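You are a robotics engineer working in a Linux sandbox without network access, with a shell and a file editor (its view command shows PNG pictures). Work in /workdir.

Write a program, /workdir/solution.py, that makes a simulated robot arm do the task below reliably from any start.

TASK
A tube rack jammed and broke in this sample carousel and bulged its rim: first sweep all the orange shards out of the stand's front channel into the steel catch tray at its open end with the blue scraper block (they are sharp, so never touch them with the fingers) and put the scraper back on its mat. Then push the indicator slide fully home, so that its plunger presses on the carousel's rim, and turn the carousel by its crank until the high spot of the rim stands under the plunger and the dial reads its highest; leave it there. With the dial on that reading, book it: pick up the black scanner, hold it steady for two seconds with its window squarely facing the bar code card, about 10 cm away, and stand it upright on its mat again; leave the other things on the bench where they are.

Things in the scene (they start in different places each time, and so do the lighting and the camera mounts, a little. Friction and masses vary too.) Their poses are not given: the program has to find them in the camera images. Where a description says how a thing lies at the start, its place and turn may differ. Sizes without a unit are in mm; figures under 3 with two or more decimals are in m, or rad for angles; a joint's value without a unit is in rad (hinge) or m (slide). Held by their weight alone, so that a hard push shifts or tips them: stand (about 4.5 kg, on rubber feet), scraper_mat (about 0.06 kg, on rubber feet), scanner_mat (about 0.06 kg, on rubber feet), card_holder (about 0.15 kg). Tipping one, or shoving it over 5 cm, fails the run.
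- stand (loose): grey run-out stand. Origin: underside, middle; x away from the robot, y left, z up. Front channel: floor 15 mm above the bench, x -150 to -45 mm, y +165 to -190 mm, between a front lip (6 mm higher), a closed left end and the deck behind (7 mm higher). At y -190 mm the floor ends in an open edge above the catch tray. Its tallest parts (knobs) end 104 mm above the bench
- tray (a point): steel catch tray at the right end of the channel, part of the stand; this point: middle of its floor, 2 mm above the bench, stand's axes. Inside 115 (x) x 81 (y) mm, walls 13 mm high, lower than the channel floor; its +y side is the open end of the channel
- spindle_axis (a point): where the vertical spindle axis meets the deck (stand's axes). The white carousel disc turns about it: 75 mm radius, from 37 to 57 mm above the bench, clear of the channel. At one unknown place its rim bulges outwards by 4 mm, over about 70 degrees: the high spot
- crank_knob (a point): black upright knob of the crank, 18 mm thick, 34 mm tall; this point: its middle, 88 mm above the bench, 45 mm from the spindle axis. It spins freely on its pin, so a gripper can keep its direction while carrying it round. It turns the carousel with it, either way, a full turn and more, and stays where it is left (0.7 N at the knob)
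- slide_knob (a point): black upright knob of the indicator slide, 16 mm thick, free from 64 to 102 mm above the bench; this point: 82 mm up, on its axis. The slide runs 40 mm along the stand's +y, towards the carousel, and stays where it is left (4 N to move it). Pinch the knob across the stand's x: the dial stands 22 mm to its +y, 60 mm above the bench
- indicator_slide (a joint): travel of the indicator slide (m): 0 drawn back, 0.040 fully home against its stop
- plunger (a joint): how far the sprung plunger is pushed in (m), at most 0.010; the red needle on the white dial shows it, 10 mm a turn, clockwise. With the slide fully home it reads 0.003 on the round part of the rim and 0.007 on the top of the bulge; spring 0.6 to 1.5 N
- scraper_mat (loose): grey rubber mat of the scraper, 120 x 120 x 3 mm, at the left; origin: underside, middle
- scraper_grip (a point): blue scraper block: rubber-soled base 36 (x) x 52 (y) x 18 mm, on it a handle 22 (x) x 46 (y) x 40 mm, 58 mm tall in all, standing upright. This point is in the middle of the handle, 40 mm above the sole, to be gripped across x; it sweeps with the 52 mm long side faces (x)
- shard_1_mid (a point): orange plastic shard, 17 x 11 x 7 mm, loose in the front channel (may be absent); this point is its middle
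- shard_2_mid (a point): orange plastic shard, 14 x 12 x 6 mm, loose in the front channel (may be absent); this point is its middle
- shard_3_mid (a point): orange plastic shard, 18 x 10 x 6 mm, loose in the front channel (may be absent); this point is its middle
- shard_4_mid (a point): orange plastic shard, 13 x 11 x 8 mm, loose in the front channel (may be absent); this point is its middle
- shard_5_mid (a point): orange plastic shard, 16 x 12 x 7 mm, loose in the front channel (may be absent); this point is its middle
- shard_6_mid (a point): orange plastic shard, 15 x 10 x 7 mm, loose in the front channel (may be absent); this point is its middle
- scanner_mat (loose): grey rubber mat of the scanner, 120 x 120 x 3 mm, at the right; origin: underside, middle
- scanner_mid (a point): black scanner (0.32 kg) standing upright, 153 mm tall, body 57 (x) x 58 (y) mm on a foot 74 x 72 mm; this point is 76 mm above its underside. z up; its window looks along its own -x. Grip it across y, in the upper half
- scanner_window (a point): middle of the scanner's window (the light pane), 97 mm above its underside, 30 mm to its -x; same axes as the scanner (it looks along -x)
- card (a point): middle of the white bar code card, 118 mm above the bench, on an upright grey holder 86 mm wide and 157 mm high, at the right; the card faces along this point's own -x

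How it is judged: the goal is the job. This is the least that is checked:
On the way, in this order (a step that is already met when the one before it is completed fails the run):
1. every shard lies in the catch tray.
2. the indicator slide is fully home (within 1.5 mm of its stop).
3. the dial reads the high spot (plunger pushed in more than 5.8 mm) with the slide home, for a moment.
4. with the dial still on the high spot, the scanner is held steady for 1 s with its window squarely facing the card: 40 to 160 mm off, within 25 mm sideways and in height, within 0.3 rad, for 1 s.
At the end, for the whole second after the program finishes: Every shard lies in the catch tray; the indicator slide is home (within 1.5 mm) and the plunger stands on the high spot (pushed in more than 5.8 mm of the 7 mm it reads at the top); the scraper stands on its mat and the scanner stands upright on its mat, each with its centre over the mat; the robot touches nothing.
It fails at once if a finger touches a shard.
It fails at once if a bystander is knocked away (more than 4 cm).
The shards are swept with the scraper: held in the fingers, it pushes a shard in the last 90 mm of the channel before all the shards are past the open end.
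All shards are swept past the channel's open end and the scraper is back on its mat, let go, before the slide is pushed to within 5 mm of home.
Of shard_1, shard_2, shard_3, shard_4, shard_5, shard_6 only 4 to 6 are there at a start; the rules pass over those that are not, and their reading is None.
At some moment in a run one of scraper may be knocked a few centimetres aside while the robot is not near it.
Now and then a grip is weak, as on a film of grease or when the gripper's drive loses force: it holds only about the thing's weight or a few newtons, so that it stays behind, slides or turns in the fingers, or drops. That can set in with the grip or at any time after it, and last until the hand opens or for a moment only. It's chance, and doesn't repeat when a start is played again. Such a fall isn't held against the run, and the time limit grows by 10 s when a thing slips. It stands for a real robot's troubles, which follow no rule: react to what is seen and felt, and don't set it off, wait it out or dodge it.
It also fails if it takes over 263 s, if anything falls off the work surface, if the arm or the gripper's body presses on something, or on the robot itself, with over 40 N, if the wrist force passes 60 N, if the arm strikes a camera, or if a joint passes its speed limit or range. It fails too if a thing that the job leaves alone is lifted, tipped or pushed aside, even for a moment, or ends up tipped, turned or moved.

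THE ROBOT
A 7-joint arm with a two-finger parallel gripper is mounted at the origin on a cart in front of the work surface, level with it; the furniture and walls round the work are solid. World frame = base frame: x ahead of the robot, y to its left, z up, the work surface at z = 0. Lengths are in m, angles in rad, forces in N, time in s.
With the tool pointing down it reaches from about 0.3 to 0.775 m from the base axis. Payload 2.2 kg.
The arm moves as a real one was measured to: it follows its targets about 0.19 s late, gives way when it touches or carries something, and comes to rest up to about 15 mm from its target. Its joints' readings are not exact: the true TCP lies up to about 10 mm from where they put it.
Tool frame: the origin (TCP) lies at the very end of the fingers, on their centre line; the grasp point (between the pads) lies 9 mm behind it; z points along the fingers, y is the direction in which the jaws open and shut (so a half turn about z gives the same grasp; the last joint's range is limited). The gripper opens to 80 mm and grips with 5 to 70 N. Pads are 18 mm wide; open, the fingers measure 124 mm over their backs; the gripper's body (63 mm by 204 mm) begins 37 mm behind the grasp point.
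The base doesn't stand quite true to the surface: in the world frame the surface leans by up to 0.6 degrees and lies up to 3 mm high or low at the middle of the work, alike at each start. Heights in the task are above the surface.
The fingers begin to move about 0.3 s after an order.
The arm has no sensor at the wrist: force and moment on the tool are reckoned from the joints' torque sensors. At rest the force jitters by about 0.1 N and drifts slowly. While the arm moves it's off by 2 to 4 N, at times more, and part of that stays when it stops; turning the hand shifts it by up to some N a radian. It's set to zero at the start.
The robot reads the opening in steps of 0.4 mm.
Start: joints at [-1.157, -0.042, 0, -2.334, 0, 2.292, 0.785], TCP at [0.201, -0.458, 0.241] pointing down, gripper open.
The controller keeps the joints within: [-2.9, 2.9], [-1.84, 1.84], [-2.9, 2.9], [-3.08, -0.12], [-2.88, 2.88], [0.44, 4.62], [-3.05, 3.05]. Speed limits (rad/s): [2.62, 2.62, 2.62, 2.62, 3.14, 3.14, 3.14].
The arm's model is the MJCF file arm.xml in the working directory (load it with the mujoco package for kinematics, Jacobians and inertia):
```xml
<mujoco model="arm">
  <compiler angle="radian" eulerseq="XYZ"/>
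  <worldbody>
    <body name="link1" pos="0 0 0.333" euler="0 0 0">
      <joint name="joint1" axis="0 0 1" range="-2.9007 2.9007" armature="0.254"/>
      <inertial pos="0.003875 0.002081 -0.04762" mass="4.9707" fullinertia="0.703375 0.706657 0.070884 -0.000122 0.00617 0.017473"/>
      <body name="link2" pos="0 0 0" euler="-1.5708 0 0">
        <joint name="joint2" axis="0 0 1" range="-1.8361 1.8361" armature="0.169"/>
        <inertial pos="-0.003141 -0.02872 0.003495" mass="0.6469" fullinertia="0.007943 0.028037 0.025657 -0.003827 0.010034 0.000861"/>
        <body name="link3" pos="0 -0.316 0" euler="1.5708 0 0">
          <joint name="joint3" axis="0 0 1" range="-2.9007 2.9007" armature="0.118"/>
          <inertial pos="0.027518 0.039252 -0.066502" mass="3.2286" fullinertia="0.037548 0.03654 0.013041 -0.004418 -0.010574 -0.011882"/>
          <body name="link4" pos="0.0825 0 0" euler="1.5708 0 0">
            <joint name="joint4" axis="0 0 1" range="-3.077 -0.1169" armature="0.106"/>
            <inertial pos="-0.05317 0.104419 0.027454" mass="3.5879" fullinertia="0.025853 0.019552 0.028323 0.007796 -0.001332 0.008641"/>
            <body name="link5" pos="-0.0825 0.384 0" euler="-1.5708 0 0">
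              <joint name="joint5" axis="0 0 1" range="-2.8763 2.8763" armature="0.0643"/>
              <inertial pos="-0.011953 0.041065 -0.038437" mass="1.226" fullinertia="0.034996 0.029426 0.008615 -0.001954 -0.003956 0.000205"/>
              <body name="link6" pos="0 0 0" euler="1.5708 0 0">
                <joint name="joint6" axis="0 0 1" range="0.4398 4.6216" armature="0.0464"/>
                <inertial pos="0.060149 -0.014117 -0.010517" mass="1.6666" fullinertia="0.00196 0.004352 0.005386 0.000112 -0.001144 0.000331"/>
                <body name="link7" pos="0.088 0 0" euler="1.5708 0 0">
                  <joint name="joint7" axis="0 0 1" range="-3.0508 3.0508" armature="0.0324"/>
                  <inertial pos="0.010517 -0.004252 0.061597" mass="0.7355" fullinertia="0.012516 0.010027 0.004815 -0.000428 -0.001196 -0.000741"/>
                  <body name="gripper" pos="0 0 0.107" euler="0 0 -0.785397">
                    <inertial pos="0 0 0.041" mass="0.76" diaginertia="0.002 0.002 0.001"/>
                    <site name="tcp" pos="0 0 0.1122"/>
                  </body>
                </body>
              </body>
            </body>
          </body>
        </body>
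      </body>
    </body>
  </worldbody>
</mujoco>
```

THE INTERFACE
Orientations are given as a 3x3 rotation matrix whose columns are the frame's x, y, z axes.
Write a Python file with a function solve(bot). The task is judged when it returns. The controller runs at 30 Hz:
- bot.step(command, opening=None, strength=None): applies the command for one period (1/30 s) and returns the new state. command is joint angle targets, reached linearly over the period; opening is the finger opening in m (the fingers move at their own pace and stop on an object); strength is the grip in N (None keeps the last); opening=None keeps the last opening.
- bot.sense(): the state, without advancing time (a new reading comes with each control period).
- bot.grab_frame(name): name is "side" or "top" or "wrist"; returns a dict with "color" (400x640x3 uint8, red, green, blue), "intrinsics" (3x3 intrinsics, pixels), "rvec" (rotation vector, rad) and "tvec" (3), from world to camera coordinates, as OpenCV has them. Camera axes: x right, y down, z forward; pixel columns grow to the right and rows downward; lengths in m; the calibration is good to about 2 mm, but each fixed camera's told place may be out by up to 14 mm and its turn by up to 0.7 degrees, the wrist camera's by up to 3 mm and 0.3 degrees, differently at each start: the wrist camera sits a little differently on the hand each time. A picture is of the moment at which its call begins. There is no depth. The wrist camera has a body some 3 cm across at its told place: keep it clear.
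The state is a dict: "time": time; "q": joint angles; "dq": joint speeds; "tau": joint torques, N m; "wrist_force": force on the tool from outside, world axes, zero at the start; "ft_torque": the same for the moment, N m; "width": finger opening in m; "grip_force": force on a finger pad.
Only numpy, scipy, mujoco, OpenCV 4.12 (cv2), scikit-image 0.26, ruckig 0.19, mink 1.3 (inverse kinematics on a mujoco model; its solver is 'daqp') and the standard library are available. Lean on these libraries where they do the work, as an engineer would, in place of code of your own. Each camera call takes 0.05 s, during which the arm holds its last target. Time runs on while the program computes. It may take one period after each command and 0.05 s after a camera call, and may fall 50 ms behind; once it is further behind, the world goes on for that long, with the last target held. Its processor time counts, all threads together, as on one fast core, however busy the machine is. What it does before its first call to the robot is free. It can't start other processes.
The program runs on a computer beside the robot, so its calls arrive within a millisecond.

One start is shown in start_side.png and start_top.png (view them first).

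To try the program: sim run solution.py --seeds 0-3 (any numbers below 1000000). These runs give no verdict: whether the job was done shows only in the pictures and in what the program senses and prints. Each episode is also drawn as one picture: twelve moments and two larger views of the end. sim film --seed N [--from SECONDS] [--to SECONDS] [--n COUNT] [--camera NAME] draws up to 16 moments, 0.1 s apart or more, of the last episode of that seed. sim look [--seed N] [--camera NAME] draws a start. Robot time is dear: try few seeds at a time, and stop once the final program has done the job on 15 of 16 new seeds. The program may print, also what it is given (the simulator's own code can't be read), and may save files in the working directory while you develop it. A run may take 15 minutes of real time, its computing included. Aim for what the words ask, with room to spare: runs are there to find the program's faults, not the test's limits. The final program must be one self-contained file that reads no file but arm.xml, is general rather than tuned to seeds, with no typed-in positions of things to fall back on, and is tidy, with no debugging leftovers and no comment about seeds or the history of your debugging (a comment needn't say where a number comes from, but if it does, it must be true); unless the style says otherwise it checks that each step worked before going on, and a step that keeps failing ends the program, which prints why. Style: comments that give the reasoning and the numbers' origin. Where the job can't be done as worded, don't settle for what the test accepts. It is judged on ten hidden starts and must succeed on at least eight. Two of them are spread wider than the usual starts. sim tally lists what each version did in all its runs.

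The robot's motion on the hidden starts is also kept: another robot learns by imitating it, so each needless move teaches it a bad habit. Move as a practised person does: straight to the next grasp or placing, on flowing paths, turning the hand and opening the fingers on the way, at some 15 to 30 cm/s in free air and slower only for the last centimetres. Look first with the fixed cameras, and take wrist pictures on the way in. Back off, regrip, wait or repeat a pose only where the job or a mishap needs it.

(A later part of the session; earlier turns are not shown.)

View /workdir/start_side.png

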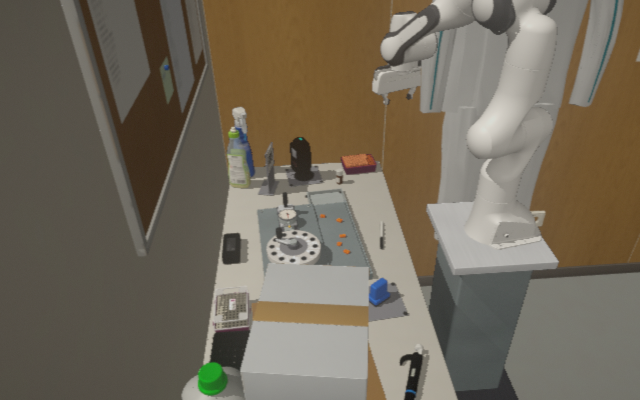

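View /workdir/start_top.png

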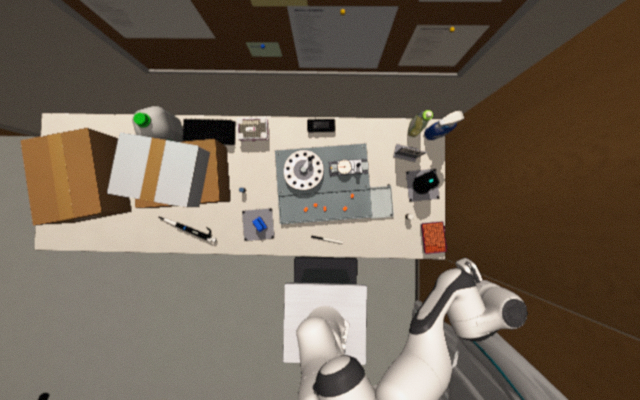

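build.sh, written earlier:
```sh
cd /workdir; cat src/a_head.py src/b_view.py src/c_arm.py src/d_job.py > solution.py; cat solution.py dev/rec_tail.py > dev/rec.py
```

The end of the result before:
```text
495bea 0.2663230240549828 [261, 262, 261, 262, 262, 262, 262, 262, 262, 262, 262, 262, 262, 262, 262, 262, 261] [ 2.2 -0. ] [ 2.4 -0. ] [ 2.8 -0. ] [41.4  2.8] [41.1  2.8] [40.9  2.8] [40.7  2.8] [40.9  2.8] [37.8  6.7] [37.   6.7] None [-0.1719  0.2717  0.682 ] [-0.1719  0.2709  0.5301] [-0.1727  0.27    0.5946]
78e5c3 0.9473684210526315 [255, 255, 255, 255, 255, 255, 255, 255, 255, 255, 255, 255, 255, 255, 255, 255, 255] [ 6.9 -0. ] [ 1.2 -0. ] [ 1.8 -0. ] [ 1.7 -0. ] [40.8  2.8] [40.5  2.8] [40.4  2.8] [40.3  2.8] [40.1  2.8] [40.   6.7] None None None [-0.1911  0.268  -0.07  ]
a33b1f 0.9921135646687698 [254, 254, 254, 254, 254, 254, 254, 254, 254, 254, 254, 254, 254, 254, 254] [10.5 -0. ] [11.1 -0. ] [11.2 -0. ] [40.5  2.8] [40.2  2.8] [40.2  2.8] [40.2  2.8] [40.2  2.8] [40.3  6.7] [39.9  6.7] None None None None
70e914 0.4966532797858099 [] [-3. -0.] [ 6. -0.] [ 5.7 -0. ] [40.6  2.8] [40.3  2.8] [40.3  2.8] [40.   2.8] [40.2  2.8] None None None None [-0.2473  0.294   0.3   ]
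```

```bash
cd /workdir; cat > dev/x.py <<'E'
from load import *
src=open('solution.py').read().replace("    if np.mean(np.abs(best.fun)) * pixel >","    view.best=best;print('   mis',round(np.mean(np.abs(best.fun)) * pixel*1000,2),best.x,best.nfev)\n    if np.mean(np.abs(best.fun)) * pixel >").replace("        if visible.mean() < 0.7:","        print('   vis',visible.mean().round(2))\n        if visible.mean() < 0.3:")
exec(src);I=[]
for h in ('495bea','78e5c3','a33b1f','70e914'):
    R,V=load(h);top=View.as_told(R['pics'][0][2]).seen_from(R['job']['stand']);s0=find_scraper(top,R['job']['mat'],.1)
    W=[v for v in V if v.t<4.6 and v.width>.05][-4:]
    for v in W:
        print(h,round(v.t,2),v.hand);find_scraper(v,s0,.12);im=v.color.copy()
        if hasattr(v,'best'):
            for p in SCRAPER_PARTS: cv2.polylines(im,[cv2.convexHull((v.project(place(p,v.best.x+[0,0,np.pi/2])+[0,0,.003])*16).astype(np.int32))],True,(255,0,0),1,shift=4)
        I.append(im[100:,:480])
save('a',grid(I,4))
E
python dev/x.py
```

View /workdir/pics/a.png

```text
   mis 2.06 [-0.1741  0.2709  0.6076] 5
495bea 2.62 [-0.0518  0.0509  0.228   0.0964]
   vis 0.63
   mis 0.64 [-0.1732  0.2733  0.6222] 9
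495bea 2.94 [-0.0836  0.1334  0.1857  0.2827]
   vis 1.0
   mis 1.74 [-0.1719  0.2717  0.682 ] 7
495bea 3.26 [-0.1274  0.2095  0.1373  0.452 ]
   vis 1.0
   mis 1.33 [-0.1719  0.2709  0.5301] 8
495bea 3.58 [-0.1672  0.2639  0.0899  0.5374]
   vis 0.81
   mis 0.37 [-0.1727  0.27    0.5946] 5
   mis 2.84 [-0.1917  0.2695  0.0332] 9
78e5c3 2.64 [-0.0385 -0.0099  0.2343 -0.4207]
78e5c3 2.96 [-0.0604  0.0779  0.2207 -0.263 ]
   vis 0.0
78e5c3 3.27 [-0.1001  0.1561  0.1739 -0.1264]
   vis 0.46
   mis 0.61 [-0.1917  0.2697 -0.0887] 9
78e5c3 3.59 [-0.1522  0.2274  0.1264 -0.0094]
   vis 0.71
   mis 0.5 [-0.1911  0.268  -0.07  ] 8
   mis 2.03 [-0.2349  0.2809 -0.2146] 5
a33b1f 2.63 [-0.0678  0.0402  0.2384 -0.4874]
a33b1f 2.95 [-0.1023  0.12    0.2091 -0.3941]
a33b1f 3.27 [-0.1516  0.1924  0.1598 -0.3145]
a33b1f 3.58 [-0.2084  0.2563  0.113  -0.2456]
   vis 0.65
   mis 0.42 [-0.2395  0.2815 -0.2256] 7
   mis 2.41 [-0.2462  0.2942  0.3168] 9
70e914 2.95 [-0.0807  0.0814  0.2348 -0.0559]
   vis 0.12
70e914 3.27 [-0.1253  0.159   0.1936  0.0801]
   vis 0.49
   mis 0.69 [-0.2494  0.2965  0.2704] 11
70e914 3.58 [-0.1798  0.2277  0.1454  0.2007]
   vis 0.8
   mis 1.91 [-0.2479  0.2952  0.2262] 6
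70e914 3.9 [-0.2336  0.2828  0.0979  0.2954]
   vis 0.8
   mis 0.28 [-0.2473  0.294   0.3   ] 9
```

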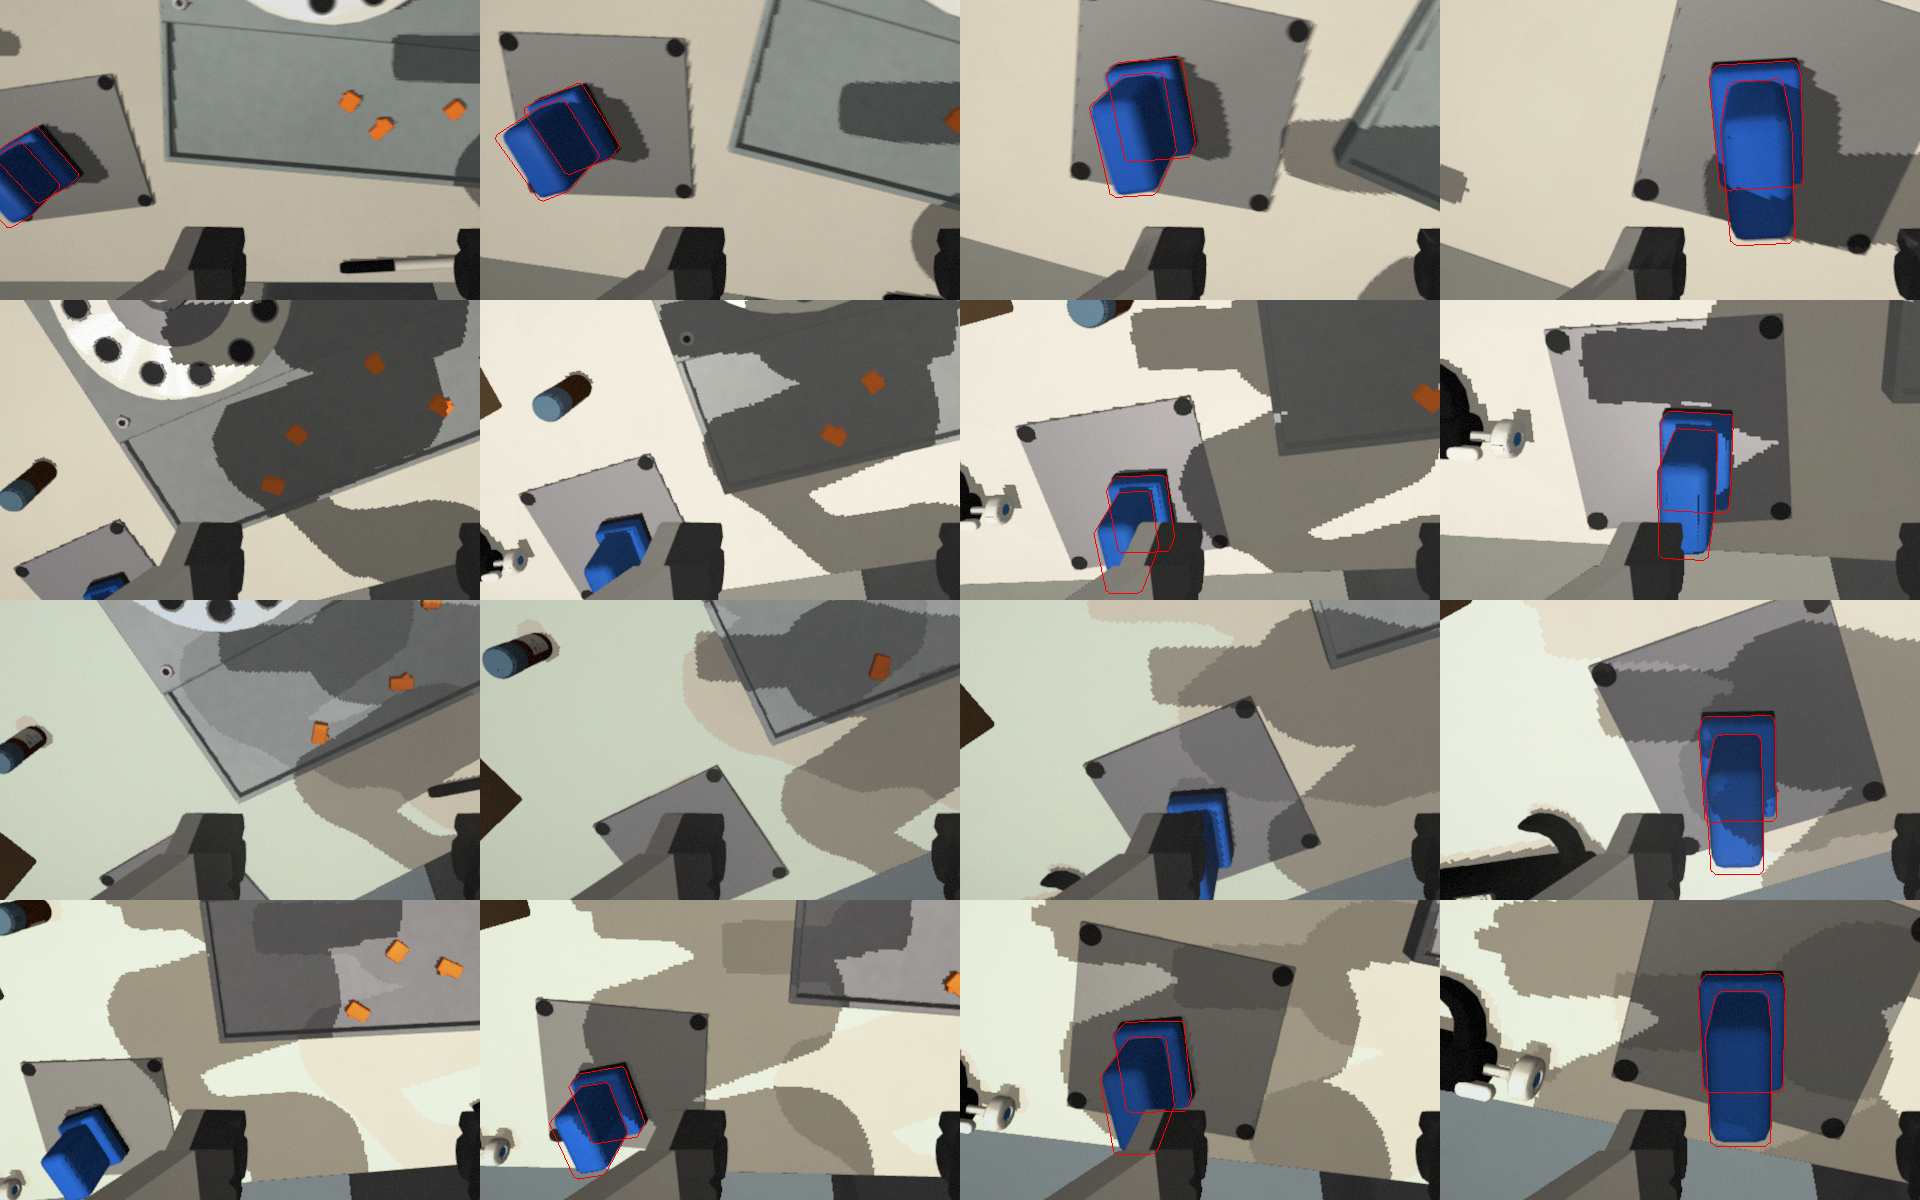

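```bash
cd /workdir; PYTHONPATH=dev python - <<'E'
from ed import *
between('b_view.py','def box_corners','def in_channel','''def rounded_box(size, bottom, radius):
    """Points that span an upright box whose upright and upper edges are rounded."""
    bulges = np.array([[1, 0, 0], [0, 1, 0], [0, 0, 1], [0.71, 0.71, 0], [0.71, 0, 0.71], [0, 0.71, 0.71]])
    upper = size * [0.5, 0.5, 1] - radius + radius * bulges
    corner = np.vstack([upper, at_height(upper[bulges[:, 2] == 0, :2], bottom)])
    return np.vstack([corner * [sx, sy, 1] for sx in (-1, 1) for sy in (-1, 1)])


# The blue parts of the scraper; the rubber sole under them is black (radii and sole measured).
SOLE = 0.003
SCRAPER_PARTS = (rounded_box(SCRAPER_BASE, SOLE, 0.003), rounded_box(SCRAPER_HANDLE, SCRAPER_BASE[2], 0.006))


''')
sub('b_view.py',("if visible.mean() < 0.7:","if visible.mean() < 0.5:"))
sub('c_arm.py',
("base frame, and the phase of the carousel's holes. It is fed the black marks of the stand.","base frame, the phase of the carousel's holes, and the age that motion blur gives a picture.\n    It is fed the black marks of the stand."),
('''    JOINTS, SHIFT, TURN, PLACE, LEAN, PHASE = (slice(0, 7), slice(7, 10), slice(10, 13),
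                                               slice(13, 16), slice(16, 19), 19)''','''    JOINTS, SHIFT, TURN, PLACE, LEAN = slice(0, 7), slice(7, 10), slice(10, 13), slice(13, 16), slice(16, 19)
    PHASE, AGE = 19, 20'''),
("stand[2], phase]","stand[2], phase, 0]"),
('''        spread = [0] + [0.007] * 6 + [0.0017] * 3 + [0.003] * 3 + [0.015, 0.015, 0.003,
                                                                   0.006, 0.006, 0.015, 0.05]''','''        spread = ([0] + [0.007] * 6 + [0.0017] * 3 + [0.003] * 3
                  + [0.015, 0.015, 0.003] + [0.006, 0.006, 0.015] + [0.05, 0.005])'''),
('''    def camera(self, told, q, state):''','''    def camera(self, told, sensed, state):'''),
('''        read_axes, read_tcp = tcp_frame(q)
        axes, tcp = tcp_frame(q + state[self.JOINTS])''','''        read_axes, read_tcp = tcp_frame(sensed["q"])
        axes, tcp = tcp_frame(sensed["q"] - state[self.AGE] * sensed["dq"] + state[self.JOINTS])'''),
("def observe(self, frame, q):","def observe(self, frame, sensed):"),("self.camera(told, q, state)","self.camera(told, sensed, state)"))
sub('d_job.py',('''        q = self.bot.sense()["q"]
        return self.calibration.observe(self.bot.grab_frame("wrist"), q)''','''        sensed = self.bot.sense()
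        return self.calibration.observe(self.bot.grab_frame("wrist"), sensed)'''),
('''        while self.play(arrival, look):
            pass
        if not seen:
            arm.brake(0.2, only_height=True)
            return False
''','''        if not self.play(arrival - 0.15, look):
            arm.brake(0.2, only_height=True)            # not seen yet: go no lower, keep looking
            if not self.play(arm.end + self.LOOK_EVERY, look):
                return False
        while self.play(arrival, look):
            pass
'''),("        arm, seen = self.arm, False\n","        arm = self.arm\n"),("nonlocal arrival, seen","nonlocal arrival"),("            seen = True\n",""),
('''    def pick_scraper(self, travel_z):
        arm = self.arm
''','''    def pick_scraper(self, travel_z):
        arm, far = self.arm, True
'''),
('''        def locate(view):
            if not self.calibration.marks_used:
                return None
            self.note_shards(view)
            self.rim.append(trace_rim(view))
            found = find_scraper(view, self.scraper, 0.12)
            if found is None:
''','''        def locate(view):
            nonlocal far
            if not self.calibration.marks_used:
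                return None
            self.note_shards(view)
            self.rim.append(trace_rim(view))
            found = find_scraper(view, self.scraper, 0.15)
            if found is None and far and np.linalg.norm(arm.pose[:2] - self.scraper[:2]) < 0.27:
                # It may have been knocked aside meanwhile: check while the arm does not yet hide it.
                far, found = False, find_scraper(self.top_view(), self.scraper, 0.15)
                if found is not None and np.linalg.norm(found[:2] - self.scraper[:2]) < 0.010:
                    found = None
            if found is None:
'''),
('''                pose = arm.pose
                self.blade_offset = (self.scraper[:2] - pose[:2]) @ heading(pose[3])
                self.blade_picture = self.wrist_view().tinted("blue")
                return
''','''                view, pose = self.wrist_view(), arm.pose
                self.blade_picture = view.tinted("blue")
                for patch in blobs(self.blade_picture, 5000)[:1]:
                    ahead = (view.on_plane(patch, pose[2] - SCRAPER_GRIP_Z + SOLE) - pose[:2]) @ heading(pose[3])
                    self.blade_offset = np.percentile(ahead, 99.5) - HALF_BLADE
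                    return
'''))
E
sh dev/build.sh; sed -i "s/c.state=R\(.*\)\['cal'\];/c.state=np.r_[R\1['cal'],0][:21];/; s/c.camera(View.as_told(f),s\['q'\],c.state)/c.camera(View.as_told(f),s,c.state)/" dev/load.py
python dev/x.py | grep -v vis | cut -c1-70
cat > dev/y.py <<'E'
from load import *
for h in ('495bea','78e5c3','a33b1f','70e914'):
    R=read_run(h);st,ph=find_stand(View.as_told(R['pics'][0][2]));c=Calibration(st,ph);D=[];n0=0;sc=None
    for n,s,f in R['pics']:
        if n!='wrist': continue
        c.holes_moved|=s['time']>22 and abs(s['width']-.018)<.002 or s['time']>23.5 and h=='495bea' or s['time']>25
        v=c.observe(f,s);d=read_dial(v)
        if d: D.append(round(d[0]*1000,1).item())
        if s['time']<4.3:
            x=find_scraper(v,R['job']['mat'],.1);sc=sc if x is None else x
        if abs(s['width']-.022)<.002 and not n0:
            n0=1;pose=c.hand(s['q']);p=blobs(v.tinted('blue'),5000)[0];print(len(p),np.percentile((v.on_plane(p,pose[2]-.03)-pose[:2])@heading(pose[3]),99.5)-.026,(sc[:2]-pose[:2])@heading(pose[3]))
    print(h,c.state,D)
E
python dev/y.py
```

```text
   mis 1.74 [-0.1744  0.2713  0.5742] 5
495bea 2.62 [-0.0518  0.0509  0.228   0.0964]
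   mis 0.48 [-0.1735  0.2731  0.6141] 11
495bea 2.94 [-0.0836  0.1334  0.1857  0.2827]
   mis 0.69 [-0.1729  0.2719  0.6015] 7
495bea 3.26 [-0.1274  0.2095  0.1373  0.452 ]
   mis 0.38 [-0.173   0.2714  0.5882] 10
495bea 3.58 [-0.1672  0.2639  0.0899  0.5374]
   mis 0.18 [-0.1727  0.2701  0.5934] 5
   mis 2.45 [-0.1925  0.2699  0.0359] 6
78e5c3 2.64 [-0.0385 -0.0099  0.2343 -0.4207]
78e5c3 2.96 [-0.0604  0.0779  0.2207 -0.263 ]
78e5c3 3.27 [-0.1001  0.1561  0.1739 -0.1264]
78e5c3 3.59 [-0.1522  0.2274  0.1264 -0.0094]
   mis 0.26 [-0.191   0.2684 -0.0505] 7
   mis 1.73 [-0.2354  0.2813 -0.1948] 5
a33b1f 2.63 [-0.0678  0.0402  0.2384 -0.4874]
a33b1f 2.95 [-0.1023  0.12    0.2091 -0.3941]
a33b1f 3.27 [-0.1516  0.1924  0.1598 -0.3145]
a33b1f 3.58 [-0.2084  0.2563  0.113  -0.2456]
   mis 0.28 [-0.2395  0.2816 -0.2261] 8
   mis 2.03 [-0.2465  0.2946  0.3196] 5
70e914 2.95 [-0.0807  0.0814  0.2348 -0.0559]
70e914 3.27 [-0.1253  0.159   0.1936  0.0801]
70e914 3.58 [-0.1798  0.2277  0.1454  0.2007]
   mis 1.42 [-0.2481  0.2956  0.2698] 8
70e914 3.9 [-0.2336  0.2828  0.0979  0.2954]
   mis 0.14 [-0.2474  0.2941  0.2993] 7
23084 -0.0014213506752727388 0.0005706603211266902
495bea [ 0.      0.0052  0.0045  0.0002  0.0128 -0.0039 -0.0002  0.0019  0.      0.0007  0.002  -0.0024 -0.001   0.5375 -0.0258  0.0025  0.0019  0.0045 -0.1046 -0.0067  0.004 ] [2.2, 2.3, 2.6, 40.1, 39.8, 39.7, 39.7, 40.0, 39.9, 39.0]
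22964 -0.0009722656398701915 -0.0011058118139527387
78e5c3 [ 0.      0.005   0.0058 -0.0006  0.0128 -0.0029  0.0015 -0.0003  0.      0.0011  0.0013  0.0006  0.0005  0.539   0.0636  0.0035  0.0025  0.0029  0.0732 -0.1625  0.0001] [6.9, 1.1, 1.9, 1.7, 40.8, 40.5, 40.4, 40.3, 40.1, 40.2]
22097 -0.002523871047011274 -0.0023777853514884645
a33b1f [ 0.      0.0045  0.0061 -0.0012  0.0134 -0.0018  0.0028 -0.0004  0.0001  0.0002  0.0011  0.0004  0.0007  0.558  -0.014   0.0005  0.0013  0.0023 -0.105   0.0643  0.0001] [10.4, 11.1, 11.2, 40.6, 40.3, 40.4, 40.2, 40.2, 40.2, 40.0]
22970 -0.0015363060914829925 -4.197666068795797e-05
70e914 [ 0.      0.004   0.0002 -0.0031  0.0118 -0.0009 -0.0001 -0.0013 -0.0004  0.0004 -0.0007 -0.0009 -0.0002  0.5635  0.0259  0.0012 -0.0004  0.0022 -0.0627 -0.1673 -0.0004] [-3.0, 6.1, 5.8, 40.8, 40.4, 40.5, 40.1, 40.3]
```

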